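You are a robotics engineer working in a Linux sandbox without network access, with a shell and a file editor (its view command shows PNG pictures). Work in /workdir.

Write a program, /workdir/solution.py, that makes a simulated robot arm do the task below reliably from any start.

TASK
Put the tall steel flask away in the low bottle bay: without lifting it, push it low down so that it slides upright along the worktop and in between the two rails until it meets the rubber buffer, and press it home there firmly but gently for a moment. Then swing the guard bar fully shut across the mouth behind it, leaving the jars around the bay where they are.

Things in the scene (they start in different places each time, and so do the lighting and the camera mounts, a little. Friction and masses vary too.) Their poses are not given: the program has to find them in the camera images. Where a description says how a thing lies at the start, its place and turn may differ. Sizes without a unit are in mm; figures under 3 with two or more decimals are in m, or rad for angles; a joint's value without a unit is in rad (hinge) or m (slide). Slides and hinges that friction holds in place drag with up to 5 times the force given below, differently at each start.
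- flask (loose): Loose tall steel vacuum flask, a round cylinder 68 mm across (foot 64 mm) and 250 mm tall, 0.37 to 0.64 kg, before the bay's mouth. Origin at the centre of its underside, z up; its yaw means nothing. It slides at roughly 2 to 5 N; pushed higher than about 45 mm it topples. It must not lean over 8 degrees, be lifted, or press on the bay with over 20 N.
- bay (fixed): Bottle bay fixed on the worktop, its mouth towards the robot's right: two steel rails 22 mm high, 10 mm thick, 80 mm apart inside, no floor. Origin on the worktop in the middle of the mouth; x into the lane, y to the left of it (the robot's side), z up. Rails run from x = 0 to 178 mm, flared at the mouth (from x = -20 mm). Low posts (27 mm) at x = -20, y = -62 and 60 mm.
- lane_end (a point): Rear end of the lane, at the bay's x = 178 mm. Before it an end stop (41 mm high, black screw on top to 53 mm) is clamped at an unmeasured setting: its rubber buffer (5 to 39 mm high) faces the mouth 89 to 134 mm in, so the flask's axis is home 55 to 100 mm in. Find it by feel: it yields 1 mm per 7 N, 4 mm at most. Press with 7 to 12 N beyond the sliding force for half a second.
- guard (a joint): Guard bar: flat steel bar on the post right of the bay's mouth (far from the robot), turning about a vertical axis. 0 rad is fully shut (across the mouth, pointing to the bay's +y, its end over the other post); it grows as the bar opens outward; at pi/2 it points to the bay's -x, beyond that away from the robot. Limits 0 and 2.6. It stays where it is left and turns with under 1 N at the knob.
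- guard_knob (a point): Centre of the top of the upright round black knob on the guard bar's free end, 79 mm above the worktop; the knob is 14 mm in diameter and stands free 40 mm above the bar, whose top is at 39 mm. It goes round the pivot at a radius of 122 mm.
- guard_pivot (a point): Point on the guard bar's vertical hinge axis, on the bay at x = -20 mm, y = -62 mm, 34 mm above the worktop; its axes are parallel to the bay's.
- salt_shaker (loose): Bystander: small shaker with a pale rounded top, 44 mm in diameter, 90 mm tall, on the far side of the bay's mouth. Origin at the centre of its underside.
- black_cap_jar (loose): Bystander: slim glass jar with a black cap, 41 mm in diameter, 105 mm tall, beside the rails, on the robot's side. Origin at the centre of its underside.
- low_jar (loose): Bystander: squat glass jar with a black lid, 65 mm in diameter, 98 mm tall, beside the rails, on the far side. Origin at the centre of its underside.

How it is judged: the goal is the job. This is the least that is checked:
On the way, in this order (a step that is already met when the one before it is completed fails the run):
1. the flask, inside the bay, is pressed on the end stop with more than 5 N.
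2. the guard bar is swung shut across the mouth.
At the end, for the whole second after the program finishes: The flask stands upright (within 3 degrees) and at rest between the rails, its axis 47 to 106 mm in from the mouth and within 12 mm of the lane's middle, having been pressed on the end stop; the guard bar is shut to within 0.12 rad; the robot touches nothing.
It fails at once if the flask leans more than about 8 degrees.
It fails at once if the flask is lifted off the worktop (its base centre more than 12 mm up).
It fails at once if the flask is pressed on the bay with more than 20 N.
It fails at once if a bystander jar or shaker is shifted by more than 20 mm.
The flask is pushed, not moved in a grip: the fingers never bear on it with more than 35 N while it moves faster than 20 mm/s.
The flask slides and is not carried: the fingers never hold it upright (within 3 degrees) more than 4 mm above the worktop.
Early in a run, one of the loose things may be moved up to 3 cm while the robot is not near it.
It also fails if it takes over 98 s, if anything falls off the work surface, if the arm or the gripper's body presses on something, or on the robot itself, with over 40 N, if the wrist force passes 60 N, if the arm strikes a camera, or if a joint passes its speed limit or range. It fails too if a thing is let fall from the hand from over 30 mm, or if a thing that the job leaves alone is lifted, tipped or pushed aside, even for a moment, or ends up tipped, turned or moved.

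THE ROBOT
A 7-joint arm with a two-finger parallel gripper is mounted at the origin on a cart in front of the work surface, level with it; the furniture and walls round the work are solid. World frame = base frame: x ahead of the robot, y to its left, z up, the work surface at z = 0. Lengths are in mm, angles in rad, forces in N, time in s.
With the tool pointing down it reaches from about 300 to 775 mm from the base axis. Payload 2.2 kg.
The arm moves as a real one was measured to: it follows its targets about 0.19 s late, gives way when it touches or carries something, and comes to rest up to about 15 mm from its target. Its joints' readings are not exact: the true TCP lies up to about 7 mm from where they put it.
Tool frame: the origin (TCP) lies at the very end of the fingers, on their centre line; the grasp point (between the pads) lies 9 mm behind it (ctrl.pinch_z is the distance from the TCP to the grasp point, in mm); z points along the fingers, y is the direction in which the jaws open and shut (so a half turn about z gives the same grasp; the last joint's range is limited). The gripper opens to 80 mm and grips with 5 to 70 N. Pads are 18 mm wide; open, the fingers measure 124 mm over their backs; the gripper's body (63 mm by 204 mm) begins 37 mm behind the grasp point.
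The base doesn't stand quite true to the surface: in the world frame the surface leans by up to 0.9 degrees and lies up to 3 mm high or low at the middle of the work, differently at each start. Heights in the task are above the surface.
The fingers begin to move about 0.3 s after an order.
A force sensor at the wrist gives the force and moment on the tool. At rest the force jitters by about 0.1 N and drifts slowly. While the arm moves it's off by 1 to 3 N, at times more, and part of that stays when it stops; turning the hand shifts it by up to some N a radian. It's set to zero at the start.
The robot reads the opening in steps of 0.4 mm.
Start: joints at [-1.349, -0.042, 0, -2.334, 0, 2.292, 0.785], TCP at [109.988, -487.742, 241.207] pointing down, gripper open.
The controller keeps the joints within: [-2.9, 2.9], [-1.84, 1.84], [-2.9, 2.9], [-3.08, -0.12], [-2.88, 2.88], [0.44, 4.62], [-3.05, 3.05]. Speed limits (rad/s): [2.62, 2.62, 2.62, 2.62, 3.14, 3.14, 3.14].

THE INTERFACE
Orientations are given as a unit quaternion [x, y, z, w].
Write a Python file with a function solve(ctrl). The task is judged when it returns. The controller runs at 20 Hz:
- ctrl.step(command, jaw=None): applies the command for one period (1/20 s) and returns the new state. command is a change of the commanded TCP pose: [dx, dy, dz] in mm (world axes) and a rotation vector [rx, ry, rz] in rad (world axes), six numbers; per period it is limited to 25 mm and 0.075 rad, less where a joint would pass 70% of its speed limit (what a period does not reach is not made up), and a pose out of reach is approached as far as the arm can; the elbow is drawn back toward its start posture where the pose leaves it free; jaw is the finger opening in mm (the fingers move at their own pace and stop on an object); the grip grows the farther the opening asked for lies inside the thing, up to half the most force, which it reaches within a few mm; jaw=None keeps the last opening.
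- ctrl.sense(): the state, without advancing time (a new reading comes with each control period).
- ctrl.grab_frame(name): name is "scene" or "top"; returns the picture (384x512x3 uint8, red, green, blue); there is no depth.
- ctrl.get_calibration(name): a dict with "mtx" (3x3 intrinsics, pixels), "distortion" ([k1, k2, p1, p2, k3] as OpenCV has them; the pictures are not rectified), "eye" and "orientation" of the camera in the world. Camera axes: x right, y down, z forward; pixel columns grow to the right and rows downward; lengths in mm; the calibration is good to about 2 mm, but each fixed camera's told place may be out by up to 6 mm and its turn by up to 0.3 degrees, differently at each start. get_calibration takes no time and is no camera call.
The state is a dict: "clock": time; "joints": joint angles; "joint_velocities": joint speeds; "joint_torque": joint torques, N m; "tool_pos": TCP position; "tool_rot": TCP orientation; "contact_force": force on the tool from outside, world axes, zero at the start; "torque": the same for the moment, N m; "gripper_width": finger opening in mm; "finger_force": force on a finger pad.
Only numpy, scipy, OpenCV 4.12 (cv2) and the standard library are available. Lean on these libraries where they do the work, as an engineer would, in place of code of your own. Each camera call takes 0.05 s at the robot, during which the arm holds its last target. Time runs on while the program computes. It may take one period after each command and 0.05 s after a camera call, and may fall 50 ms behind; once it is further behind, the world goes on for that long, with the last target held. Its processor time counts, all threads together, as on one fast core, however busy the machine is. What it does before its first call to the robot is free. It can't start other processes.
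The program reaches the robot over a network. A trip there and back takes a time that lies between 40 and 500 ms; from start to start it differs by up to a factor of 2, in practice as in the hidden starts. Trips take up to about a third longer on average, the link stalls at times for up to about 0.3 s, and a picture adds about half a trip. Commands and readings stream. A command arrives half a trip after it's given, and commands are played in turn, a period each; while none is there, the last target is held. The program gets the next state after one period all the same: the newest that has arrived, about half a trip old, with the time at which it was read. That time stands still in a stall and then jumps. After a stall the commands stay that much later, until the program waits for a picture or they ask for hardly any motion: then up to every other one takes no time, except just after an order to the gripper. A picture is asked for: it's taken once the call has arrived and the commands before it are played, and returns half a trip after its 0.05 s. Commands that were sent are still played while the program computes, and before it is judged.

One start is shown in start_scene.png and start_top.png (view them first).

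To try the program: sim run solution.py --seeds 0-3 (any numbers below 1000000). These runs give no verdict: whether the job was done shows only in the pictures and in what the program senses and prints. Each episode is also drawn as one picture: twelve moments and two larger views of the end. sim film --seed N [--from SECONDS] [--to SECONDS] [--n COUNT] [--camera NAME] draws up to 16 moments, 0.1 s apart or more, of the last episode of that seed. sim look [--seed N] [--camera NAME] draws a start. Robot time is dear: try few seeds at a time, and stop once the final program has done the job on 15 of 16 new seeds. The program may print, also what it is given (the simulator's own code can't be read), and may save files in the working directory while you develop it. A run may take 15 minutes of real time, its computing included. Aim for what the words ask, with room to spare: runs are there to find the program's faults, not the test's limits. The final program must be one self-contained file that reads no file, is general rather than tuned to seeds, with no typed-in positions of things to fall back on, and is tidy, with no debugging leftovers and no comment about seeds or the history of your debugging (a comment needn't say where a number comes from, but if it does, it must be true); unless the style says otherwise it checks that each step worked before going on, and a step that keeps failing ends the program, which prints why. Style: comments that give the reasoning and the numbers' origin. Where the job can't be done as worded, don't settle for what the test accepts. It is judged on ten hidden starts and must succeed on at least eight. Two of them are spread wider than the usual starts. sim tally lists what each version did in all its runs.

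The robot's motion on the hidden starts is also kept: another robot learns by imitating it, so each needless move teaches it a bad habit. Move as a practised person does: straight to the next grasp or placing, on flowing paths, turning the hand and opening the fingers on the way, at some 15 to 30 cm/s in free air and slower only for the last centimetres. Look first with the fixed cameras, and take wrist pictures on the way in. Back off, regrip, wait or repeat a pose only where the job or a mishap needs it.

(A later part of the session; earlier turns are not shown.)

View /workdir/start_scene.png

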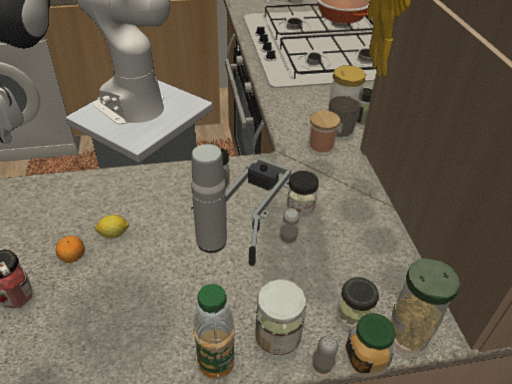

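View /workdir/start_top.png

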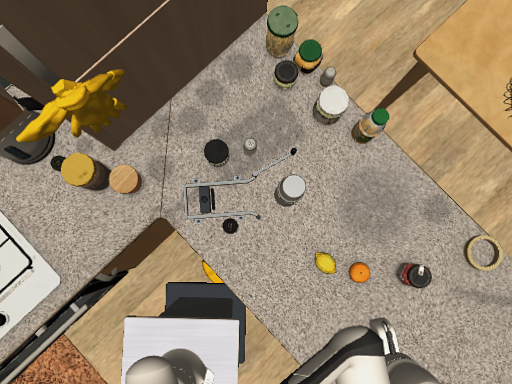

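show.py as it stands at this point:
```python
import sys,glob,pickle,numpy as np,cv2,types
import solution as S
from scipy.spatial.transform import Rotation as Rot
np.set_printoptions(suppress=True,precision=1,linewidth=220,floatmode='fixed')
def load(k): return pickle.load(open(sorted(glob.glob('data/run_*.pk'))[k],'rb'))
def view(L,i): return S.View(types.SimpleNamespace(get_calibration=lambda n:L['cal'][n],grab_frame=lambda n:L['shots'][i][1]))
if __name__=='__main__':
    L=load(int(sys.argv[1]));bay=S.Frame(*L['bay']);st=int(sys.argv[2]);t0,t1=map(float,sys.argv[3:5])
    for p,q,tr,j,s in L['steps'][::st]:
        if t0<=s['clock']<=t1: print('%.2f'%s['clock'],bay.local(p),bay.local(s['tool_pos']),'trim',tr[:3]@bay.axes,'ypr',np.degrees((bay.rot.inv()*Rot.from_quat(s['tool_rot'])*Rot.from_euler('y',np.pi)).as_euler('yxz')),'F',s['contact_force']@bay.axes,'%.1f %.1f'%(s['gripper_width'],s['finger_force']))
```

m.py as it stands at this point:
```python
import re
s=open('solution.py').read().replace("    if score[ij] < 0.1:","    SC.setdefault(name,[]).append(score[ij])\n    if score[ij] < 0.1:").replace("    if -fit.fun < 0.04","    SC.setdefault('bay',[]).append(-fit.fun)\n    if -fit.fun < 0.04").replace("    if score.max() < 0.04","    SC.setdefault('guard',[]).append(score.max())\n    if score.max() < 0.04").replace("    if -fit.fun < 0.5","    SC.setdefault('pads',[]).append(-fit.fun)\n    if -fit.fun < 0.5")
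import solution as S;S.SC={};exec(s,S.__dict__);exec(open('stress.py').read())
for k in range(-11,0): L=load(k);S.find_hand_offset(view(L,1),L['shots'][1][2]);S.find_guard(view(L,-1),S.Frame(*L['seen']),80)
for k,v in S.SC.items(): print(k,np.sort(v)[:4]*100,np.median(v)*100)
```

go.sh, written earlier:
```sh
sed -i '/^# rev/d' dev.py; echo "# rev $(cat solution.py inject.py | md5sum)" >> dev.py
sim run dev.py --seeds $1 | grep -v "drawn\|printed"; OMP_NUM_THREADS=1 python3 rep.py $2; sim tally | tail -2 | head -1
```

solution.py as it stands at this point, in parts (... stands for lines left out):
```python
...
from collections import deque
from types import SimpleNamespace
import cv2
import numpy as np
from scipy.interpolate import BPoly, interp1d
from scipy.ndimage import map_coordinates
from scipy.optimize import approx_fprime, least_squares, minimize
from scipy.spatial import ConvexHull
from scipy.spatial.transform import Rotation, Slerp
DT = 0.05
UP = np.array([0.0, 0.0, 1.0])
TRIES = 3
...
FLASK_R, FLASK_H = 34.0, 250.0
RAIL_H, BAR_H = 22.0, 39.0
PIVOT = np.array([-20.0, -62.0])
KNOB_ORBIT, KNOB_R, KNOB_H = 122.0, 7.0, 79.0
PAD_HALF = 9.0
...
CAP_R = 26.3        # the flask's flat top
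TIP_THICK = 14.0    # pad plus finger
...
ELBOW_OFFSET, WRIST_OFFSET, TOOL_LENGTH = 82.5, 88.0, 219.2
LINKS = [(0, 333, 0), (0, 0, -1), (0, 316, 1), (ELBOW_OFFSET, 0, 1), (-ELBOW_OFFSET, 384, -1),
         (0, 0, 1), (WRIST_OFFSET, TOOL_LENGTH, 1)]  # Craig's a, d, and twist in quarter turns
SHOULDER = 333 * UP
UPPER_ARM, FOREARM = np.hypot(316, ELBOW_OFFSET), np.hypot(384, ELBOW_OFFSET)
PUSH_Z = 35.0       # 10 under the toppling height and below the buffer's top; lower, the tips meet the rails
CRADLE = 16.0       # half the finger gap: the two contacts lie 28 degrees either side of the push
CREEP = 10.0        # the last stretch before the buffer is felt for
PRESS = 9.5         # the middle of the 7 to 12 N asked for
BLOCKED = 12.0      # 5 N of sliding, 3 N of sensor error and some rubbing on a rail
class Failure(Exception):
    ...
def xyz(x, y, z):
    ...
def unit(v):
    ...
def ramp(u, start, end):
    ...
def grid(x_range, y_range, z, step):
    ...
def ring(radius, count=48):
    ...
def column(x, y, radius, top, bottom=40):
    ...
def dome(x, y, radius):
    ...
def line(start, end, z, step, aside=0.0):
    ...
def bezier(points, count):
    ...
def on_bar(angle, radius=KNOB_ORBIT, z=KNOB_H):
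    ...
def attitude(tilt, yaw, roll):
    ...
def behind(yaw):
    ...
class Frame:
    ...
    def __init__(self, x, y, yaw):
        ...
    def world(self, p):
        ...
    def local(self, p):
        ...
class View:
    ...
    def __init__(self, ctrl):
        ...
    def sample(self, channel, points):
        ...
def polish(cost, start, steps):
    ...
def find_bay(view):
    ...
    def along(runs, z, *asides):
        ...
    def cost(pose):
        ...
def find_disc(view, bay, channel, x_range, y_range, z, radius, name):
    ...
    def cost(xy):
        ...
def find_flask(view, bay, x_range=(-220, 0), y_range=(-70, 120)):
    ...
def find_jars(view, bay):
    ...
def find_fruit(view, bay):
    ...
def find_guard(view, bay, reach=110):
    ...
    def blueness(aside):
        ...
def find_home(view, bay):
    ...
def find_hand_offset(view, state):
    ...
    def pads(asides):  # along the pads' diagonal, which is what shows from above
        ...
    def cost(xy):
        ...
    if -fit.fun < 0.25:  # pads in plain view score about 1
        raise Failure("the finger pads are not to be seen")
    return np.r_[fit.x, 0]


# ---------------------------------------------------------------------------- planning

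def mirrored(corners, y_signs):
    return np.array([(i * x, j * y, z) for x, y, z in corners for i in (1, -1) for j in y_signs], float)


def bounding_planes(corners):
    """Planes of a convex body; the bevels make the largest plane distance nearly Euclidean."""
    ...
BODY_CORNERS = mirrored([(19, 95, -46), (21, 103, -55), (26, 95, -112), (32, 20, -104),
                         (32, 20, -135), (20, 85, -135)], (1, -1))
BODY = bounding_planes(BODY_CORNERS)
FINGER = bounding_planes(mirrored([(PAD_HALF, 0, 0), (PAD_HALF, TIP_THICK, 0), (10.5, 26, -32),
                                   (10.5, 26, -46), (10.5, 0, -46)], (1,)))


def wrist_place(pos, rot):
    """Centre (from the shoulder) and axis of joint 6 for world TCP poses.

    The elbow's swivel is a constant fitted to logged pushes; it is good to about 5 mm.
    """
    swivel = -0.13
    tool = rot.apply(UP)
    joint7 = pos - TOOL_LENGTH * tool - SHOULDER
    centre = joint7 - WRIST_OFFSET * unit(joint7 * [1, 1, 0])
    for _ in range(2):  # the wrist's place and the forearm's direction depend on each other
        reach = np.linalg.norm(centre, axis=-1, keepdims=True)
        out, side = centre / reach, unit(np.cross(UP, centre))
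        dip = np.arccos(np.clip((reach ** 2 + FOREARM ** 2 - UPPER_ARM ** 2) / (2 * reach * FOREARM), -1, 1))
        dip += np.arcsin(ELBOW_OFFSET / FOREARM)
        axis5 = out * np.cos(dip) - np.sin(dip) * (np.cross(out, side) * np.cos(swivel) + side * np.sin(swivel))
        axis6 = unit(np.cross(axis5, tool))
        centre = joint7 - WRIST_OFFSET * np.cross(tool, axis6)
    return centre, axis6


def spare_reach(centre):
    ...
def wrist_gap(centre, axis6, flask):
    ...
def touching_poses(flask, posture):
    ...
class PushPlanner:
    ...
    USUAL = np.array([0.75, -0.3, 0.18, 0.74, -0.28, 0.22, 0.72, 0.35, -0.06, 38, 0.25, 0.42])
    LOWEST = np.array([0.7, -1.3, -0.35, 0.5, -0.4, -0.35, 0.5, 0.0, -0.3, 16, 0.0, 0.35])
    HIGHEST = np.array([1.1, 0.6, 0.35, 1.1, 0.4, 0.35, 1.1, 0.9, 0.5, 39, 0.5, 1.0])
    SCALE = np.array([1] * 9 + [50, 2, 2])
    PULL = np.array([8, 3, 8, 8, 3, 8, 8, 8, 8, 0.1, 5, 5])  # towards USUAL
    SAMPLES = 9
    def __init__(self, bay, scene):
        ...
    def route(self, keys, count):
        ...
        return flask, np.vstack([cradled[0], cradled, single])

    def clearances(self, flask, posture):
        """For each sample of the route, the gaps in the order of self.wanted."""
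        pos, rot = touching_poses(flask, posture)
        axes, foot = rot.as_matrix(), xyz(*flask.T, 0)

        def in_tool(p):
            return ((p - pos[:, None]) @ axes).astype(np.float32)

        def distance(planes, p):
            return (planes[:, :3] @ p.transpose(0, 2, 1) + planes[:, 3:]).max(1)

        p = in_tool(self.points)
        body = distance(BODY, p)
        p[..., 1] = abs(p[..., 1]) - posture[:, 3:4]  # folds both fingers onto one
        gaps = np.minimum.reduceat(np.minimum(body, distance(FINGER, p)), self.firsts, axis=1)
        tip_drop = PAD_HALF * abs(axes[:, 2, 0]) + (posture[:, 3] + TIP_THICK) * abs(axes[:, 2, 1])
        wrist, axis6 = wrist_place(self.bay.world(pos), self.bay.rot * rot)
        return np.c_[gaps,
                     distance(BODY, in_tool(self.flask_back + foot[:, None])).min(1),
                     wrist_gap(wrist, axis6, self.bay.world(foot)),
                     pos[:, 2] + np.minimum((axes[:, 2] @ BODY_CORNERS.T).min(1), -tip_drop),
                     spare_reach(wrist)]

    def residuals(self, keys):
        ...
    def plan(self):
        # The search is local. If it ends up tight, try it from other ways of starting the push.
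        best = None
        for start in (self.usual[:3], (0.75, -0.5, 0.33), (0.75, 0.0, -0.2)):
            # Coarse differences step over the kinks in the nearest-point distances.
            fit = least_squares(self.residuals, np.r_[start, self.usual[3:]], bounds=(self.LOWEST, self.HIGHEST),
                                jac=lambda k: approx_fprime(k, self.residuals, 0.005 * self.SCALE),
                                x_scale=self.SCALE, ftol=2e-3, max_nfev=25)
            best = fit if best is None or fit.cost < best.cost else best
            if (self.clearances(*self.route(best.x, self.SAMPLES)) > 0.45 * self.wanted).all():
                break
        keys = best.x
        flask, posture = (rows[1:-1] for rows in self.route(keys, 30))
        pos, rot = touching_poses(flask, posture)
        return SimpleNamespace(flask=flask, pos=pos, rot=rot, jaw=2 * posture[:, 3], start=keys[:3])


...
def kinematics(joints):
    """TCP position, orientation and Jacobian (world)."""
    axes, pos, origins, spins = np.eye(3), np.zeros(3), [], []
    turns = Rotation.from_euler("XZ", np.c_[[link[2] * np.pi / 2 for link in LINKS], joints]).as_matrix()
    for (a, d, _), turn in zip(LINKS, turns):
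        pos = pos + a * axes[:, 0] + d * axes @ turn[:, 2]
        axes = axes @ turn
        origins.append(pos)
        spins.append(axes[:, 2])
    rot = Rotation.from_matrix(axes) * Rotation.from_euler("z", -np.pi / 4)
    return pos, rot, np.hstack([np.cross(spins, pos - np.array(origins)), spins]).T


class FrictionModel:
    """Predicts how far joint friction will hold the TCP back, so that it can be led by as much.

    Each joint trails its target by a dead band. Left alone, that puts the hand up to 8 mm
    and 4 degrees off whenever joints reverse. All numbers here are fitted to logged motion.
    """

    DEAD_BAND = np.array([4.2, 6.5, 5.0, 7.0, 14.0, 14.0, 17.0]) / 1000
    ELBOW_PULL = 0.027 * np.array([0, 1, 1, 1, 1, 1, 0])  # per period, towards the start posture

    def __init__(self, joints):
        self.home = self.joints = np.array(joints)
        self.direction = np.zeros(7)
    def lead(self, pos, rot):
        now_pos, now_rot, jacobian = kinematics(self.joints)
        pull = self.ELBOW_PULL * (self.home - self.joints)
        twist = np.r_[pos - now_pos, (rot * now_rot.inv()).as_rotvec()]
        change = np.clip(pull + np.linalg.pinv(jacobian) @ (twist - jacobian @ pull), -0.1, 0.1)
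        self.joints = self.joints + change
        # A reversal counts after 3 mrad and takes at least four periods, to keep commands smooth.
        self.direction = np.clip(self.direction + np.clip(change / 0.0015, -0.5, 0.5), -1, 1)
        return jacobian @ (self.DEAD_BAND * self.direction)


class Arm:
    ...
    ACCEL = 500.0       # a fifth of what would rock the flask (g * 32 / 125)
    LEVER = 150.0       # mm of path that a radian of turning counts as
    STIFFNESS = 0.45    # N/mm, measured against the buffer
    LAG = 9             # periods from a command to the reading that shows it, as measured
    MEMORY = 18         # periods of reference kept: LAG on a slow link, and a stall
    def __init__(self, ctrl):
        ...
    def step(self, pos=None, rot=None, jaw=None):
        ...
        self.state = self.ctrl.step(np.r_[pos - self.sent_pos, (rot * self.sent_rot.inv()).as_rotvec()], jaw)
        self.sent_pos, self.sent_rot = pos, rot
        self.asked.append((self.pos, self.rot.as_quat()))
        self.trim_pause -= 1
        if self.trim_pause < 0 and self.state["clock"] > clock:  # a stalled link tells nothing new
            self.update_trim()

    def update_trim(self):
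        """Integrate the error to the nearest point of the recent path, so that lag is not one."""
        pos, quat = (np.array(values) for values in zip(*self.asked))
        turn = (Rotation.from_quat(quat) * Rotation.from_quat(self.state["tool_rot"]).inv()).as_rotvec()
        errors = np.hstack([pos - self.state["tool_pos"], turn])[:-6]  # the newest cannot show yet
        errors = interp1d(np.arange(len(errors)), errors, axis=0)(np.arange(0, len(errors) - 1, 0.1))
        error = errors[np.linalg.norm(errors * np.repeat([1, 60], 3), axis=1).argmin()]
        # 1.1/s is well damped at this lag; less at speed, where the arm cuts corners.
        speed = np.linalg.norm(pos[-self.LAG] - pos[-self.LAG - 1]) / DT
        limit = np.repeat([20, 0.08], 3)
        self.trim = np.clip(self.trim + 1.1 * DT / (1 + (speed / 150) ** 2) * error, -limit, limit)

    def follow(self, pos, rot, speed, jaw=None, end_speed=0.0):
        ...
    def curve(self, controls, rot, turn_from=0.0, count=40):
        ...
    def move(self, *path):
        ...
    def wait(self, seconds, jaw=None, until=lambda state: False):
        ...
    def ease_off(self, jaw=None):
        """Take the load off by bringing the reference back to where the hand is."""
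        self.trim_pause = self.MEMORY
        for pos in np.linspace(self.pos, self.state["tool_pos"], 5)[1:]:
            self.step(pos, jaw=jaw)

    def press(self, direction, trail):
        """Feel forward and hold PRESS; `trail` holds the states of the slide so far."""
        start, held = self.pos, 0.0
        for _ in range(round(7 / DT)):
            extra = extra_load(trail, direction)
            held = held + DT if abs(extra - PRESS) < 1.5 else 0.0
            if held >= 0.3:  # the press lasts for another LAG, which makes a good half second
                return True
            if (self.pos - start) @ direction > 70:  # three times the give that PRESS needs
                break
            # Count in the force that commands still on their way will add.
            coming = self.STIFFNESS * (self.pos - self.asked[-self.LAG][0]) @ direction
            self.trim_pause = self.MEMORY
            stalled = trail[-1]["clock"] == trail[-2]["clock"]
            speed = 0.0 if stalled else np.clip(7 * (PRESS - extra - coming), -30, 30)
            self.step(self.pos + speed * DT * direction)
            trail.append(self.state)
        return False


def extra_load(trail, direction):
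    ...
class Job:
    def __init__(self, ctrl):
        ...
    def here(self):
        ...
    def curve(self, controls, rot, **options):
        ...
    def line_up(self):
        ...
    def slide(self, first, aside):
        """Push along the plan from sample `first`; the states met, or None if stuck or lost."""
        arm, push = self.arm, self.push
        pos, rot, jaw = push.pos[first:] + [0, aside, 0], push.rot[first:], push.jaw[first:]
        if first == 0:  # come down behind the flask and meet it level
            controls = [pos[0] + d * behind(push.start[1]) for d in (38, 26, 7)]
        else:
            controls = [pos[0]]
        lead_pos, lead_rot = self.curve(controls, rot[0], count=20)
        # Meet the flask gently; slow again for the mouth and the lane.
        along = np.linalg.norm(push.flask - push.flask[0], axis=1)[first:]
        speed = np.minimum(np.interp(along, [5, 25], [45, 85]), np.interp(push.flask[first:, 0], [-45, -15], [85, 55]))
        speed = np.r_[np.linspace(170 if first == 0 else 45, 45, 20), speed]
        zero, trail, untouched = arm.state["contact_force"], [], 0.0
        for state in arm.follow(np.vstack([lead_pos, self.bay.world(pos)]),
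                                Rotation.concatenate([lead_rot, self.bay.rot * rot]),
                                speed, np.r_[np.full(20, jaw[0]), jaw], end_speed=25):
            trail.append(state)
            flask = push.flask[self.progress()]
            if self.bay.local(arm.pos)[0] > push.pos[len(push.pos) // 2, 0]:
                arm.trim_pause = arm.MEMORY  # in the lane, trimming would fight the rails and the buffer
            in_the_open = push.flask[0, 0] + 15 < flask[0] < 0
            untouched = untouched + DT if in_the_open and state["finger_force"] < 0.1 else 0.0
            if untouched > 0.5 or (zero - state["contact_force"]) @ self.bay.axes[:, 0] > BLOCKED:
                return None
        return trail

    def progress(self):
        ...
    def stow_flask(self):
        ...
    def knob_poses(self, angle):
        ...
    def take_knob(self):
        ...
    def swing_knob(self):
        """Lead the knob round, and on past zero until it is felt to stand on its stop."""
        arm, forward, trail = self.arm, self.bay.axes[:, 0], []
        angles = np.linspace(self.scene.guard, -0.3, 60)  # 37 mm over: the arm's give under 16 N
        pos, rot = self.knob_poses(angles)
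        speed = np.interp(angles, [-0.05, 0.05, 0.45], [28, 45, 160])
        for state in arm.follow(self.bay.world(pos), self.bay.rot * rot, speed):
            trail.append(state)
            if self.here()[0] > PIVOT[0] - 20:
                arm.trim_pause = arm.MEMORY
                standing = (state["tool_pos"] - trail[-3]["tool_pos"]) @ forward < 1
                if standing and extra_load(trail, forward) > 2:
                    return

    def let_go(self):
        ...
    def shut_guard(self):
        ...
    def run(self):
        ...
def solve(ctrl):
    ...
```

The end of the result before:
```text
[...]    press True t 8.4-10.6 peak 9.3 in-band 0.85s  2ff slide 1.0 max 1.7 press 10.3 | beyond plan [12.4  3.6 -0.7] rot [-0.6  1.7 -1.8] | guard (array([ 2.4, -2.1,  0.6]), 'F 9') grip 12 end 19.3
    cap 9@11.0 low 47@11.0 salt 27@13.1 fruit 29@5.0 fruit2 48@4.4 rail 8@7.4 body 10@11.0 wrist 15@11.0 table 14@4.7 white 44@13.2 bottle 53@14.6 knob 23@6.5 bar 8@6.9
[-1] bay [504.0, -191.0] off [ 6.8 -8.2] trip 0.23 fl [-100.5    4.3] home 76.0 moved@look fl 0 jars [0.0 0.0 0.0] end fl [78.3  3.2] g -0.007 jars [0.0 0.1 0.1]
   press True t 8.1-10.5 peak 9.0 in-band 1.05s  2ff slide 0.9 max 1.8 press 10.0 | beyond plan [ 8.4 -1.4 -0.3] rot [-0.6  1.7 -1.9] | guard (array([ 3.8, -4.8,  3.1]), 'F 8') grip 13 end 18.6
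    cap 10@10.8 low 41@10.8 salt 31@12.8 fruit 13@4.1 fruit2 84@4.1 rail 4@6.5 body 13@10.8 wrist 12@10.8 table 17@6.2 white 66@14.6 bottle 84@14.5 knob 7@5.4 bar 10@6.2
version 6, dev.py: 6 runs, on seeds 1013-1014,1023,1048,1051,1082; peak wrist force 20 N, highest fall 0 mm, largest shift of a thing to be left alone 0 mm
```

```bash
cd /workdir; python3 show.py -3 3 5.8 9.6;echo; python3 show.py -3 2 18.5 21; echo; python3 show.py -6 3 4 6;  sim film --seed 1051 --from 5.5 --to 13.5 --n 12; cat > m.py <<'E'
from show import *
import cProfile
L=load(-3);P=S.PushPlanner(S.Frame(*L['seen']),types.SimpleNamespace(**{**vars(L['scene']),'guard':1.9}));print(len(P.points),S.BODY.shape,S.FINGER.shape)
cProfile.run('P.plan()',sort='tottime')
E
python3 m.py | head -22
```

```text
5.86 [-184.1   59.4   75.7] [-185.4   61.0   74.7] trim [-3.6 -1.8 -0.1] ypr [-38.4  19.8 -19.7] F [-1.7  0.3 -0.8] 31.8 0.0
6.01 [-182.4   57.4   64.9] [-185.5   61.0   74.8] trim [-3.5 -1.9  0.7] ypr [-38.4  19.8 -19.7] F [-1.7  0.2 -1.0] 31.8 0.0
6.16 [-177.1   53.1   45.6] [-185.5   60.9   74.8] trim [-3.3 -2.1  1.5] ypr [-38.4  19.8 -19.7] F [-1.6  0.4 -1.0] 31.8 0.0
6.31 [-167.5   48.4   32.8] [-186.5   60.2   74.6] trim [-3.1 -2.3  1.6] ypr [-38.4  19.7 -19.7] F [-1.9  0.5 -0.9] 31.8 0.0
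6.46 [-156.9   44.8   29.7] [-185.0   58.5   68.9] trim [-2.8 -2.4  1.7] ypr [-38.7  19.6 -19.3] F [-1.5  0.7 -0.4] 31.8 0.0
6.61 [-149.1   42.5   29.6] [-178.4   54.0   53.4] trim [-2.7 -2.3  1.7] ypr [-39.4  19.4 -18.3] F [-1.9  0.2 -1.3] 31.8 0.0
6.76 [-142.6   40.6   29.6] [-166.7   49.9   36.6] trim [-2.9 -2.3  1.5] ypr [-40.2  19.7 -16.8] F [-1.8  1.0 -2.3] 31.8 0.0
6.91 [-136.2   38.2   29.5] [-155.8   44.2   29.0] trim [-3.0 -2.4  1.4] ypr [-40.7  20.0 -15.7] F [-1.1  0.2 -2.2] 31.8 0.0
7.06 [-128.5   35.5   29.4] [-150.2   37.9   29.5] trim [-3.0 -2.2  1.4] ypr [-40.7  20.1 -15.9] F [-1.3  0.0 -0.9] 31.8 0.0
7.21 [-118.1   31.9   29.3] [-145.8   34.4   29.2] trim [-2.7 -1.4  1.4] ypr [-40.8  20.1 -16.1] F [-1.4 -0.0 -0.8] 31.8 0.0
7.36 [-106.0   27.9   29.2] [-141.0   32.3   27.9] trim [-2.4 -0.3  1.6] ypr [-41.1  20.0 -16.3] F [-2.6  0.9 -0.1] 31.8 0.7
7.51 [-93.9  24.3  29.1] [-135.5   29.8   28.2] trim [-2.0  0.7  1.8] ypr [-41.5  19.5 -16.5] F [-3.0  0.8 -0.7] 31.8 0.6
7.66 [-81.7  21.0  28.9] [-126.4   26.8   28.1] trim [-1.6  1.6  1.9] ypr [-42.1  19.0 -16.8] F [-3.1  0.7  0.5] 31.8 0.7
7.81 [-69.9  18.2  28.8] [-114.6   23.8   28.2] trim [-1.3  2.5  2.1] ypr [-43.0  18.5 -17.2] F [-3.0  0.6  0.3] 31.8 0.7
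7.96 [-59.5  16.2  28.6] [-101.5   20.8   28.2] trim [-1.1  3.2  2.2] ypr [-43.9  18.0 -17.5] F [-1.5  1.6 -0.0] 31.8 0.6
8.06 [-50.5  14.8  28.5] [-92.9  18.8  27.8] trim [-0.9  3.9  2.3] ypr [-44.5  17.6 -17.8] F [-3.0  0.7 -0.7] 31.8 0.6
8.26 [-42.3  14.0  28.4] [-76.6  15.9  27.6] trim [-0.9  4.0  2.4] ypr [-45.9  16.8 -18.4] F [-1.9  0.2 -0.5] 31.8 0.6
8.41 [-34.1  13.7  28.3] [-67.0  15.3  27.4] trim [-0.7  4.4  2.6] ypr [-46.8  16.4 -18.7] F [-2.5  0.5 -0.4] 31.8 0.6
8.56 [-27.6  17.7  30.5] [-60.5  14.9  27.5] trim [-0.7  4.6  2.7] ypr [-47.5  15.9 -19.0] F [-2.8  0.0 -0.7] 31.8 0.5
8.71 [-23.0  24.0  33.0] [-52.6  14.5  27.2] trim [-0.7  4.6  2.7] ypr [-48.4  15.4 -19.4] F [-2.8  0.3 -0.4] 31.8 0.6
8.86 [-18.2  30.2  35.0] [-44.1  14.2  27.0] trim [-0.7  4.6  2.7] ypr [-49.5  14.9 -19.7] F [-2.5  0.4 -1.1] 31.8 0.5
9.01 [-14.3  33.8  35.4] [-36.5  16.1  27.1] trim [-0.7  4.6  2.7] ypr [-50.2  14.6 -19.8] F [-2.5  0.3 -1.5] 33.4 0.6
9.16 [-12.3  36.6  35.1] [-30.8  20.8  28.5] trim [-0.7  4.6  2.7] ypr [-50.4  14.6 -19.9] F [-2.4 -0.4 -2.1] 41.3 0.4
9.31 [-10.5  39.4  34.8] [-26.2  27.2  30.5] trim [-0.7  4.6  2.7] ypr [-50.4  14.6 -19.9] F [-2.3  0.4 -2.5] 47.9 0.4
9.46 [-9.0 42.3 34.1] [-21.2  33.1  32.2] trim [-0.7  4.6  2.7] ypr [-50.4  14.1 -19.1] F [-2.2  0.9 -2.4] 55.4 0.4

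18.51 [-43.7  56.5  57.1] [-121.4    2.6   61.7] trim [  2.1   2.7 -10.7] ypr [-19.4   0.3  16.3] F [-2.6 -0.9 12.0] 13.4 10.1
18.60 [-35.4  58.0  57.2] [-112.7   13.8   61.6] trim [  2.2   2.8 -10.9] ypr [-20.5   0.3  12.7] F [-3.2 -1.7 12.9] 13.4 10.4
18.71 [-28.7  58.7  57.2] [-100.6   25.7   61.4] trim [  2.2   2.8 -11.2] ypr [-21.7   0.3   8.4] F [-4.2 -0.6 12.8] 13.4 10.9
18.81 [-23.4  59.1  57.2] [-87.9  35.3  61.3] trim [  2.2   2.9 -11.4] ypr [-22.9   0.3   4.5] F [-5.3  2.5 14.3] 13.4 10.8
18.91 [-19.0  59.2  57.3] [-74.5  43.0  61.2] trim [  2.2   3.1 -11.7] ypr [-24.1   0.2   1.0] F [-4.1  2.0 12.4] 13.4 10.4
19.01 [-15.2  59.1  57.3] [-61.5  48.6  61.1] trim [  2.2   3.3 -12.1] ypr [-25.0   0.3  -2.0] F [-3.7  2.5 13.6] 13.4 10.5
19.11 [-11.9  59.0  57.3] [-50.3  52.1  61.0] trim [  2.1   3.5 -12.4] ypr [-25.7   0.3  -4.3] F [-3.6  3.1 13.7] 13.4 10.8
19.21 [-9.0 58.8 57.3] [-41.2  54.1  61.0] trim [  2.1   3.8 -12.8] ypr [-26.3   0.3  -6.2] F [-3.9  2.2 13.5] 13.4 11.1
19.31 [-6.2 58.6 57.3] [-34.2  55.1  61.0] trim [  2.1   4.1 -13.2] ypr [-26.7   0.3  -7.6] F [-3.4  2.4 13.4] 13.8 11.4
19.41 [-3.4 58.3 57.4] [-29.1  55.7  61.0] trim [  2.1   4.1 -13.2] ypr [-27.1   0.3  -8.8] F [-3.5  2.0 13.8] 13.8 11.7
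19.51 [-0.7 57.9 57.4] [-25.1  55.9  61.0] trim [  2.1   4.1 -13.2] ypr [-27.4   0.2  -9.8] F [-3.8  1.9 13.8] 13.8 11.9
19.61 [ 2.0 57.5 57.4] [-21.7  56.0  61.0] trim [  2.1   4.1 -13.2] ypr [-27.7   0.2 -10.6] F [-3.7  2.0 14.2] 13.8 12.1
19.71 [ 4.8 57.0 57.4] [-18.6  56.1  60.9] trim [  2.1   4.1 -13.2] ypr [-27.9   0.1 -11.2] F [-3.5  2.3 14.4] 13.8 12.2
19.81 [ 7.5 56.4 57.4] [-15.7  56.0  60.9] trim [  2.1   4.1 -13.2] ypr [-28.2   0.1 -11.9] F [-3.6  1.9 14.5] 13.8 12.3
19.91 [10.2 55.8 57.4] [-14.6  55.9  61.0] trim [  2.1   4.1 -13.2] ypr [-28.2  -0.1 -12.6] F [-6.5  2.6 13.7] 13.8 12.2
20.01 [ 5.0 55.6 58.3] [-14.5  55.8  60.9] trim [  2.1   4.1 -13.2] ypr [-28.2  -0.2 -13.3] F [-7.6  3.1 14.4] 13.8 12.2
20.11 [-8.0 55.8 60.0] [-14.3  55.7  60.9] trim [  2.1   4.1 -13.2] ypr [-28.2  -0.4 -14.1] F [-9.3  3.9 15.1] 13.8 12.1
20.21 [-14.5  55.9  60.9] [-14.1  55.6  60.8] trim [  2.1   4.1 -13.2] ypr [-28.2  -0.5 -14.8] F [-10.9   4.6  14.8] 13.8 12.1
20.31 [-14.5  55.9  60.9] [-13.9  55.5  60.8] trim [  2.1   4.1 -13.2] ypr [-28.1  -0.7 -15.7] F [-11.8   5.1  15.1] 13.8 12.0
20.41 [-14.5  55.9  60.9] [-13.7  55.3  60.8] trim [  2.1   4.1 -13.2] ypr [-28.2  -0.8 -16.5] F [-13.0   5.6  15.2] 13.8 12.0
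20.51 [-14.5  55.9  60.9] [-14.2  55.4  60.8] trim [  2.1   4.1 -13.2] ypr [-28.2  -0.9 -16.8] F [-7.1  0.5 11.1] 13.8 12.0
20.61 [-14.5  55.9  60.9] [-14.5  55.4  61.0] trim [  2.1   4.1 -13.2] ypr [-28.3  -0.8 -16.7] F [-2.9 -1.7  7.1] 13.8 11.9
20.71 [-14.5  55.9  60.9] [-14.0  56.9  59.1] trim [  2.1   4.1 -13.2] ypr [-28.7  -0.4 -16.4] F [-1.5  0.5  0.3] 17.7 0.0
20.81 [-14.6  55.9  63.3] [-12.4  61.0  53.1] trim [  2.1   4.1 -13.2] ypr [-29.0   0.5 -16.3] F [-1.2  0.5 -0.4] 26.7 0.0
20.91 [-15.1  56.3  70.1] [-10.8  63.6  48.2] trim [  2.1   4.1 -13.2] ypr [-29.3   1.1 -16.2] F [-1.1  0.5 -0.7] 36.5 0.0

4.11 [-197.2   65.5   61.3] [-204.5   78.8   75.0] trim [-2.9 -2.4  1.5] ypr [-39.4   9.0 -19.2] F [ 2.3  0.9 -0.4] 31.8 0.0
4.26 [-190.2   55.5   44.3] [-204.5   77.9   75.2] trim [-2.5 -2.9  2.1] ypr [-39.4   8.9 -19.2] F [ 2.3  1.2 -0.2] 31.8 0.0
4.41 [-182.1   49.6   34.3] [-201.8   73.2   73.7] trim [-2.1 -3.2  2.3] ypr [-39.8   8.8 -18.8] F [ 1.9  0.9 -0.0] 31.8 0.0
4.55 [-173.6   47.1   30.2] [-195.3   65.4   65.6] trim [-2.1 -3.1  2.3] ypr [-40.4   8.6 -16.9] F [2.0 1.1 0.4] 31.8 0.0
4.70 [-163.9   46.5   29.2] [-185.5   57.0   49.5] trim [-2.5 -3.1  2.1] ypr [-40.8   8.2 -12.1] F [ 2.1  0.8 -0.6] 31.8 0.0
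4.86 [-156.7   46.4   29.1] [-173.7   49.7   35.2] trim [-3.1 -3.3  1.5] ypr [-41.3   8.2  -5.9] F [ 3.2  0.5 -1.1] 31.8 0.0
5.00 [-150.2   45.3   29.1] [-165.2   45.5   28.7] trim [-3.3 -3.4  1.2] ypr [-41.5   8.1  -1.8] F [ 2.0  0.7 -1.3] 31.8 0.0
5.16 [-143.4   42.1   29.1] [-158.4   40.9   28.0] trim [-3.3 -3.0  1.4] ypr [-41.6   7.9  -0.7] F [ 2.4  0.6 -0.4] 31.8 0.0
5.31 [-134.6   38.0   29.1] [-156.8   39.6   28.2] trim [-3.3 -2.1  1.5] ypr [-41.6   7.9  -0.5] F [ 1.5  1.7 -1.0] 31.8 0.6
5.46 [-123.3   33.1   29.1] [-155.1   39.1   28.0] trim [-3.3 -1.1  1.7] ypr [-41.6   8.4  -0.9] F [ 0.7  1.5 -0.9] 31.8 0.7
5.61 [-111.6   28.4   29.1] [-149.1   36.4   27.4] trim [-3.0 -0.0  1.8] ypr [-41.9   8.9  -1.4] F [0.9 1.8 0.4] 31.8 0.7
5.76 [-99.7  24.0  29.1] [-139.9   31.9   27.1] trim [-2.6  0.9  2.1] ypr [-42.0   9.4  -2.4] F [1.0 1.9 0.3] 31.8 0.7
5.90 [-87.6  20.0  29.2] [-129.0   27.3   26.9] trim [-2.2  1.8  2.4] ypr [-42.1  10.0  -3.6] F [ 1.4  1.6 -0.2] 31.8 0.6
picture: /workdir/pics/part_0_1051.png
673 (50, 4) (31, 4)
         692708 function calls (692660 primitive calls) in 2.296 seconds

   Ordered by: internal time

   ncalls  tottime  percall  cumtime  percall filename:lineno(function)
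     1443    1.039    0.001    1.242    0.001 solution.py:448(distance)
     9123    0.216    0.000    0.216    0.000 {method 'reduce' of 'numpy.ufunc' objects}
      481    0.103    0.000    2.008    0.004 solution.py:440(clearances)
      962    0.081    0.000    0.086    0.000 solution.py:445(in_tool)
      481    0.055    0.000    0.263    0.001 solution.py:331(wrist_place)
      964    0.049    0.000    0.086    0.000 solution.py:109(attitude)
     3848    0.047    0.000    0.159    0.000 numeric.py:1556(cross)
      482    0.045    0.000    0.194    0.000 solution.py:366(touching_poses)
    23088    0.039    0.000    0.060    0.000 numeric.py:1420(normalize_axis_tuple)
     1926    0.039    0.000    0.051    0.000 _index_tricks_impl.py:344(__getitem__)
     2405    0.030    0.000    0.045    0.000 function_base.py:26(linspace)
    11544    0.027    0.000    0.100    0.000 numeric.py:1482(moveaxis)
     4750    0.023    0.000    0.039    0.000 _linalg.py:2623(norm)
     2409    0.023    0.000    0.029    0.000 _stride_tricks_impl.py:340(_broadcast_to)
      482    0.022    0.000    0.127    0.000 solution.py:421(route)
      478    0.021    0.000    2.220    0.005 solution.py:463(residuals)
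Traceback (most recent call last):
  File "/workdir/m.py", line 4, in <module>
    cProfile.run('P.plan()',sort='tottime')
    ~~~~~~~~~~~~^^^^^^^^^^^^^^^^^^^^^^^^^^^
BrokenPipeError: [Errno 32] Broken pipe
```

```bash
cd /workdir; python3 - <<'E'
s=open('solution.py').read()
def R(a,b):
    global s
    assert s.count(a)==1,(s.count(a),a); s=s.replace(a,b)
def between(a,b,new):
    global s
    i=s.index(a);j=s.index(b,i);s=s[:i]+new+s[j:]
between("def mirrored(","def wrist_place",'''class Solid:
    """A convex body in the tool frame, from corners mirrored in x and, if `both_sides`, in y."""

    FAR = 30.0  # more than any clearance wanted

    def __init__(self, corners, both_sides):
        y_signs = (1, -1) if both_sides else (1,)
        self.corners = np.array([(i * x, j * y, z) for x, y, z in corners for i in (1, -1) for j in y_signs])
        # With bevels added, the largest distance from a bounding plane is nearly the true distance.
        bevels = unit(np.array([d for d in np.ndindex(3, 3, 3) if d != (1, 1, 1)]) - 1.0)
        self.normals = np.unique(np.vstack([ConvexHull(self.corners).equations[:, :3], bevels]).round(3), axis=0)
        self.offsets = (self.normals @ self.corners.T).max(1, keepdims=True)
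        self.low, self.high = self.corners.min(0) - self.FAR, self.corners.max(0) + self.FAR

    def distance(self, points):
        """Signed distance of each point; FAR for those well outside."""
        near = ((points > self.low) & (points < self.high)).all(-1)
        result = np.full(near.shape, self.FAR)
        result[near] = (self.normals @ points[near].T - self.offsets).max(0)
        return result


# The gripper's outline, read off camera pictures; a finger's y starts at its pad.
BODY = Solid([(19, 95, -46), (21, 103, -55), (26, 95, -112), (32, 20, -104), (32, 20, -135), (20, 85, -135)], True)
FINGER = Solid([(PAD_HALF, 0, 0), (PAD_HALF, TIP_THICK, 0), (10.5, 26, -32), (10.5, 26, -46), (10.5, 0, -46)], False)


''')
between("        def in_tool(p):","        tip_drop",'''        p = (self.points - pos[:, None]) @ axes
        body = BODY.distance(p)
        p[..., 1] = abs(p[..., 1]) - posture[:, 3:4]  # folds both fingers onto one
        gaps = np.minimum.reduceat(np.minimum(body, FINGER.distance(p)), self.firsts, axis=1)
''')
R("distance(BODY, in_tool(self.flask_back + foot[:, None])).min(1)","BODY.distance((self.flask_back + (foot - pos)[:, None]) @ axes).min(1)")
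R("BODY_CORNERS.T","BODY.corners.T")
R("[4.2, 6.5, 5.0, 7.0, 14.0, 14.0, 17.0]","[4.2, 7.2, 5.0, 8.0, 14.0, 14.0, 17.0]");R("after 3 mrad","after 2 mrad");R("change / 0.0015","change / 0.001")
R('''            if self.here()[0] > PIVOT[0] - 20:
                arm.trim_pause = arm.MEMORY
''','''            arm.pause_trim()
            if self.here()[0] > PIVOT[0] - 20:
''')
R("arm.trim_pause = arm.MEMORY  # in the lane, trimming would fight the rails and the buffer","arm.pause_trim()  # the reference is in the lane")
s=s.replace("self.trim_pause = self.MEMORY","self.pause_trim()")
R("    def update_trim(self):",'''    def pause_trim(self):
        """Call while the hand is guided or held by something, or the trim would fight it."""
        self.trim_pause = self.MEMORY

    def update_trim(self):''')
R('''        self.pause_trim()
        for pos in np.linspace(self.pos, self.state["tool_pos"], 5)[1:]:''','''        self.pause_trim()
        for pos in np.linspace(self.pos, self.state["tool_pos"], 4)[1:]:''')
R("ftol=2e-3, max_nfev=25","ftol=3e-3, max_nfev=18")
open('solution.py','w').write(s)
E
OMP_NUM_THREADS=1 python3 stress.py | sed -n 14,25p
cat > inject.py <<'E'
import os
mode=open('/workdir/mode').read().strip();J=m.Job;n={'f':0,'o':0}
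ff=m.find_flask;fo=m.find_hand_offset
if mode=='moved':      # first picture wrong by 3 cm, as if the flask were moved afterwards; and a missed knob
    def f(*a):
        n['f']+=1;return ff(*a)+(np.array([21,-21]) if n['f']==1 else 0)
    m.find_flask=f
    sg=J.shut_guard
    def g(s): s.scene.guard-=.55;return sg(s)
    J.shut_guard=g
if mode=='lost':       # cradle misses the flask sideways once
    def f(*a):
        n['f']+=1;return ff(*a)+(np.array([0,24]) if n['f']==2 else 0)
    m.find_flask=f
if mode=='offset':     # registration off by 7 mm to the far side
    m.find_hand_offset=lambda *a:fo(*a)+[-7,0,0]
E
for m in moved lost offset; do echo $m > mode; echo "== $m"; echo "#$m" >> inject.py; bash go.sh 6 1; cp $(ls -t pics/film_*_6.png | head -1) pics/inj_$m.png; done
```

```text
|cap [ 9.5  9.6 10.5] 15.3 [16.4 16.8 19.1] 1014 1022
low [16.6 17.6 18.1] 30.0 [30.0 30.0 30.0] 1076 1119
salt [30.0 30.0 30.0] 30.0 [30.0 30.0 30.0] 1000 1119
fruit [1.7 5.4 8.2] 30.0 [30.0 30.0 99.0] 1051 1030
knob [ 8.2  8.2 10.0] 15.5 [22.2 22.9 23.1] 1048 1091
bar [8.0 8.0 8.0] 9.5 [14.3 17.9 19.5] 1116 1051
rails [2.8 3.0 3.2] 7.3 [8.5 8.6 8.8] 1048 1065
body [16.5 16.8 16.8] 19.4 [19.8 19.9 20.5] 1000 1048
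wrist [21.2 21.3 21.3] 22.3 [23.5 25.1 25.8] 1034 1048
table [11.7 12.0 12.0] 14.7 [17.3 17.4 18.3] 1000 1048
reach [52.7 60.6 63.1] 154.5 [257.9 272.3 286.9] 1082 1026
t [1.0 1.1 1.1] 1.8 [7.1 8.1 8.5] 1045 1069
== moved
seed 6: ran (26.07 s, 0.77 s of it while the program computed)
  peaks (forces smoothed over 0.04 s; joint_speed as a share of its limit): {'wrist_N': 10.12, 'joint_speed': 0.39}
    The guard is not shut; trying again.
    Done: flask 84 mm in, 1 mm off the middle; guard at 0.00 rad.
1 run
[-1] bay [547.0, -167.0] off [ 3.1 -2.9] trip 0.21 fl [-90.3  33.4] home 84.0 moved@look fl 0 jars [0.0 0.0 0.0] end fl [84.0  0.5] g 0.004 jars [0.0 0.0 0.2]
   press True t 8.9-11.4 peak 8.7 in-band 0.95s  2ff slide 0.7 max 1.7 press 9.4 | beyond plan [  6.9 -12.0  -0.2] rot [-1.1  1.0 -1.6] | guard (array([ 1.7, -4.2,  5.5]), 'F 6') grip 13 end 24.4
    cap 11@11.6 low 29@11.6 salt 38@12.3 fruit 52@4.5 fruit2 111@4.5 rail -0@12.1 body 15@7.7 wrist 16@7.7 table 13@10.4 white 48@19.4 bottle 85@20.8 knob 15@6.4 bar 5@6.6
version 7, dev.py: 1 runs, on seeds 6; peak wrist force 10 N, highest fall 0 mm, largest shift of a thing to be left alone 0 mm
== lost
seed 6: ran (20.41 s, 0.69 s of it while the program computed)
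  peaks (forces smoothed over 0.04 s; joint_speed as a share of its limit): {'wrist_N': 9.42, 'joint_speed': 0.27}
    Done: flask 83 mm in, 1 mm off the middle; guard at 0.01 rad.
1 run
[-1] bay [547.0, -167.0] off [ 2.9 -3.5] trip 0.21 fl [-90.3  57.4] home 84.0 moved@look fl 24 jars [0.0 0.0 0.0] end fl [83.3  0.8] g 0.007 jars [0.0 0.0 0.0]
   press True t 9.1-11.4 peak 8.8 in-band 0.95s  2ff slide 0.7 max 1.9 press 9.2 | beyond plan [ 5.9 -9.7 -0.1] rot [-0.8  1.1 -1.5] | guard (array([ 0.7, -4.5,  3.1]), 'F 6') grip 13 end 18.6
    cap 11@11.6 low 31@11.6 salt 36@12.4 fruit 40@4.5 fruit2 91@4.5 rail 1@12.2 body 16@7.2 wrist 17@7.3 table 13@4.6 white 47@13.7 bottle 84@15.1 knob 16@6.5 bar 6@6.7
version 8, dev.py: 1 runs, on seeds 6; peak wrist force 9 N, highest fall 0 mm, largest shift of a thing to be left alone 0 mm
== offset
seed 6: ran (20.11 s, 0.47 s of it while the program computed)
  peaks (forces smoothed over 0.04 s; joint_speed as a share of its limit): {'wrist_N': 11.03, 'joint_speed': 0.28}
    Done: flask 83 mm in, 1 mm off the middle; guard at 0.00 rad.
1 run
[-1] bay [547.0, -167.0] off [2.5 3.5] trip 0.21 fl [-90.3  33.4] home 84.0 moved@look fl 0 jars [0.0 0.0 0.0] end fl [83.4  1.4] g 0.005 jars [0.0 0.0 0.0]
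   press True t 8.7-11.2 peak 8.6 in-band 0.90s  2ff slide 0.7 max 1.7 press 9.4 | beyond plan [  8.1 -11.9   1.4] rot [-1.3  1.3 -1.7] | guard (array([-0.9,  3.0,  3.5]), 'F 6') grip 14 end 18.3
    cap 10@11.4 low 28@11.4 salt 36@12.1 fruit 52@4.2 fruit2 112@4.2 rail 2@11.9 body 13@8.5 wrist 18@7.3 table 15@10.3 white 44@13.4 bottle 80@14.8 knob 18@6.2 bar 7@6.3
version 9, dev.py: 1 runs, on seeds 6; peak wrist force 11 N, highest fall 0 mm, largest shift of a thing to be left alone 0 mm
```

```bash
cd /workdir; python3 show.py -3 3 5.2 12.7
```

```bash
cd /workdir; sim film --seed 6 --from 6 --to 12.5 --n 12; cp $(ls -t pics/part*_6.png | head -1) pics/z.png
```

View /workdir/pics/z.png

```text
5.22 [-86.2  28.8  28.8] [-108.7   43.0   28.1] trim [-2.8 -4.5  1.6] ypr [-44.9   2.6 -26.2] F [-3.1 -1.4  2.1] 31.8 0.4
5.38 [-74.7  23.4  28.8] [-99.2  37.4  28.5] trim [-2.9 -4.6  1.6] ypr [-44.3   3.4 -25.3] F [-2.6 -2.4  2.0] 31.8 0.4
5.53 [-64.2  19.2  28.9] [-88.3  31.0  28.6] trim [-3.0 -4.8  1.7] ypr [-43.7   4.4 -24.3] F [-2.4 -2.2  3.1] 31.8 0.4
5.67 [-54.9  16.1  28.9] [-78.2  25.8  28.8] trim [-3.0 -4.9  1.7] ypr [-43.2   5.7 -23.3] F [-2.2 -2.3  3.4] 31.8 0.5
5.83 [-46.6  14.1  29.0] [-69.2  21.8  29.1] trim [-3.1 -5.0  1.7] ypr [-42.9   7.0 -22.3] F [-2.8 -1.6  2.8] 31.8 0.5
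5.97 [-38.5  12.7  29.1] [-60.1  18.2  29.4] trim [-3.1 -5.0  1.6] ypr [-42.7   8.2 -21.2] F [-2.1 -2.1  2.9] 31.8 0.5
6.13 [-30.7  14.1  29.9] [-50.9  15.2  29.8] trim [-3.1 -5.1  1.5] ypr [-42.5   9.5 -20.1] F [-2.4 -2.2  3.2] 31.8 0.6
6.28 [-24.7  19.3  31.6] [-43.2  13.4  30.0] trim [-3.1 -5.1  1.5] ypr [-42.4  10.6 -19.1] F [-2.5 -2.1  3.5] 31.8 0.6
6.42 [-20.0  25.8  33.5] [-35.8  11.2  30.1] trim [-3.1 -5.1  1.5] ypr [-42.2  11.0 -18.3] F [-1.4 -2.0  2.9] 33.0 0.3
6.58 [-15.0  32.1  35.0] [-31.1  10.4  30.1] trim [-3.1 -5.1  1.5] ypr [-42.3  11.0 -17.9] F [-1.8 -2.4  2.8] 40.1 0.3
6.73 [-11.3  35.7  35.1] [-28.4  14.1  30.5] trim [-3.1 -5.1  1.5] ypr [-42.3  11.4 -17.7] F [-2.3 -3.1  3.1] 47.9 0.6
6.88 [-8.6 39.1 35.0] [-24.2  20.0  31.6] trim [-3.1 -5.1  1.5] ypr [-42.3  11.5 -17.2] F [-2.8 -2.7  2.1] 54.6 0.5
7.03 [-6.2 43.5 34.7] [-17.3  26.2  31.8] trim [-3.1 -5.1  1.5] ypr [-42.6  10.6 -14.9] F [-1.9 -1.8  2.5] 62.1 0.5
7.17 [-4.4 45.4 33.9] [-10.9  30.5  31.5] trim [-3.1 -5.1  1.5] ypr [-42.6   9.5 -12.1] F [-1.9 -2.2  3.2] 68.0 0.4
7.33 [-2.6 47.0 33.1] [-7.5 34.3 31.2] trim [-3.1 -5.1  1.5] ypr [-42.5   8.3  -9.3] F [-1.4 -1.8  3.3] 74.3 0.5
7.48 [-1.1 48.6 32.3] [-6.5 37.0 30.5] trim [-3.1 -5.1  1.5] ypr [-42.3   6.9  -6.4] F [-2.3 -2.3  3.1] 77.8 0.5
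7.62 [ 0.2 50.1 31.5] [-5.3 39.2 29.8] trim [-3.1 -5.1  1.5] ypr [-42.2   5.7  -3.7] F [-1.6 -2.3  2.8] 77.8 0.5
7.78 [ 1.3 51.4 30.7] [-3.2 41.7 29.1] trim [-3.1 -5.1  1.5] ypr [-42.1   4.6  -0.8] F [-1.3 -1.6  2.9] 77.8 0.4
7.92 [ 2.3 52.6 30.0] [-1.5 44.2 28.4] trim [-3.1 -5.1  1.5] ypr [-42.0   3.5   2.0] F [-1.1 -1.8  2.9] 77.8 0.3
8.08 [ 3.5 53.3 29.2] [-0.6 47.2 27.9] trim [-3.1 -5.1  1.5] ypr [-41.8   2.3   5.0] F [-1.1 -1.1  2.7] 77.8 0.3
8.22 [ 4.7 52.6 28.4] [-1.0 49.7 27.8] trim [-3.1 -5.1  1.5] ypr [-41.7   1.3   7.6] F [-0.7 -1.2  2.4] 77.8 0.4
8.38 [ 6.0 51.6 27.6] [-0.9 51.8 28.0] trim [-3.1 -5.1  1.5] ypr [-41.5   0.2  10.4] F [-0.9 -0.2  2.4] 77.8 0.4
8.53 [ 7.4 50.5 26.8] [ 0.3 52.5 28.4] trim [-3.1 -5.1  1.5] ypr [-41.4  -1.0  13.4] F [-0.5  0.1  2.7] 77.8 0.4
8.68 [ 8.9 49.3 26.1] [ 2.1 52.0 28.0] trim [-3.1 -5.1  1.5] ypr [-41.3  -2.1  16.5] F [-0.5  0.3  2.8] 77.8 0.4
8.83 [10.3 48.2 25.4] [ 3.8 51.1 27.1] trim [-3.1 -5.1  1.5] ypr [-41.3  -3.2  19.5] F [-0.5  0.4  2.6] 77.8 0.4
8.98 [13.7 47.9 25.2] [ 5.2 50.0 26.1] trim [-3.1 -5.1  1.5] ypr [-41.2  -4.4  22.4] F [-0.1  0.7  2.7] 77.8 0.4
9.13 [18.2 47.9 25.2] [ 6.6 48.7 25.2] trim [-3.1 -5.1  1.5] ypr [-41.2  -5.4  24.9] F [-0.6  1.2  2.6] 77.8 0.4
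9.28 [22.7 47.9 25.2] [ 8.6 47.0 24.9] trim [-3.1 -5.1  1.5] ypr [-41.1  -5.9  25.9] F [-0.6  1.1  2.8] 77.8 0.4
9.43 [27.1 47.9 25.2] [11.7 46.1 24.9] trim [-3.1 -5.1  1.5] ypr [-41.1  -5.9  26.2] F [-0.6  1.0  2.4] 77.8 0.4
9.58 [31.5 47.9 25.2] [15.4 44.9 25.1] trim [-3.1 -5.1  1.5] ypr [-41.2  -6.0  26.4] F [-0.3  1.0  2.4] 77.8 0.4
9.73 [36.0 47.9 25.2] [19.6 43.6 25.2] trim [-3.1 -5.1  1.5] ypr [-41.3  -6.0  26.5] F [-0.4  1.6  2.4] 77.8 0.4
9.88 [40.5 47.9 25.2] [23.5 42.4 25.2] trim [-3.1 -5.1  1.5] ypr [-41.5  -6.0  26.5] F [-1.3  1.1  2.6] 77.8 1.3
10.03 [43.4 47.9 25.2] [24.3 41.6 25.0] trim [-3.1 -5.1  1.5] ypr [-41.5  -6.0  26.3] F [-3.1  1.4  4.0] 77.8 1.7
10.18 [45.9 47.9 25.2] [25.1 40.5 24.9] trim [-3.1 -5.1  1.5] ypr [-41.5  -6.1  26.0] F [-4.7  1.2  4.6] 77.8 2.5
10.32 [47.7 47.9 25.2] [25.6 39.2 24.9] trim [-3.1 -5.1  1.5] ypr [-41.3  -6.2  25.8] F [-5.7  1.0  4.0] 77.8 3.0
10.47 [49.3 47.9 25.2] [26.1 38.2 24.9] trim [-3.1 -5.1  1.5] ypr [-41.1  -6.2  25.7] F [-6.3  0.5  4.3] 77.8 3.4
10.62 [50.7 47.9 25.2] [26.4 37.6 24.9] trim [-3.1 -5.1  1.5] ypr [-40.9  -6.2  25.6] F [-7.0  0.4  4.3] 77.8 3.7
10.78 [51.7 47.9 25.2] [26.7 37.1 24.9] trim [-3.1 -5.1  1.5] ypr [-40.8  -6.2  25.5] F [-7.7  0.5  4.1] 77.8 4.0
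10.93 [52.5 47.9 25.2] [27.0 36.7 25.0] trim [-3.1 -5.1  1.5] ypr [-40.7  -6.2  25.4] F [-8.0  0.3  4.3] 77.8 4.2
11.07 [53.2 47.9 25.2] [27.2 36.4 25.0] trim [-3.1 -5.1  1.5] ypr [-40.6  -6.2  25.3] F [-8.4  0.2  4.1] 77.8 4.4
11.22 [53.8 47.9 25.2] [27.4 36.1 25.0] trim [-3.1 -5.1  1.5] ypr [-40.5  -6.2  25.2] F [-8.6 -0.2  4.1] 77.8 4.5
11.38 [54.3 47.9 25.2] [27.6 35.9 25.1] trim [-3.1 -5.1  1.5] ypr [-40.5  -6.1  25.1] F [-8.9 -0.2  4.1] 77.8 4.6
11.53 [27.6 35.9 25.1] [27.7 35.7 25.1] trim [-3.1 -5.1  1.5] ypr [-40.4  -6.1  25.0] F [-9.0 -0.4  4.1] 77.8 4.7
11.68 [22.7 35.8 27.3] [27.2 35.7 25.0] trim [-3.1 -5.1  1.5] ypr [-40.3  -6.1  25.0] F [-6.1 -0.5  5.1] 77.8 3.4
11.82 [12.5 34.6 39.5] [23.3 36.5 26.0] trim [-3.1 -5.1  1.5] ypr [-40.6  -6.2  25.6] F [0.5 1.0 3.4] 77.8 0.0
11.98 [-3.5 30.5 60.5] [17.2 36.3 28.1] trim [-3.1 -5.1  1.5] ypr [-41.1  -6.2  26.1] F [0.5 1.6 3.0] 77.8 0.0
12.13 [-28.2  21.5  84.5] [ 7.7 32.0 35.5] trim [-3.1 -5.1  1.5] ypr [-41.0  -6.2  26.2] F [0.7 1.0 2.9] 77.8 0.0
12.28 [-57.8   9.2 102.0] [-5.6 26.9 50.2] trim [-3.1 -5.1  1.5] ypr [-41.1  -6.1  26.1] F [0.2 1.2 2.7] 77.8 0.0
12.43 [-90.4  -5.3 109.4] [-28.9  18.8  75.5] trim [-2.9 -4.9  1.8] ypr [-40.4  -5.9  26.1] F [0.9 1.4 3.4] 77.8 0.0
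12.57 [-120.0  -19.0  101.5] [-58.2   7.5  96.2] trim [-2.8 -4.7  2.1] ypr [-37.0  -5.5  26.4] F [-0.0  1.2  3.4] 76.6 0.0
```

```text
picture: /workdir/pics/part_1_6.png
```

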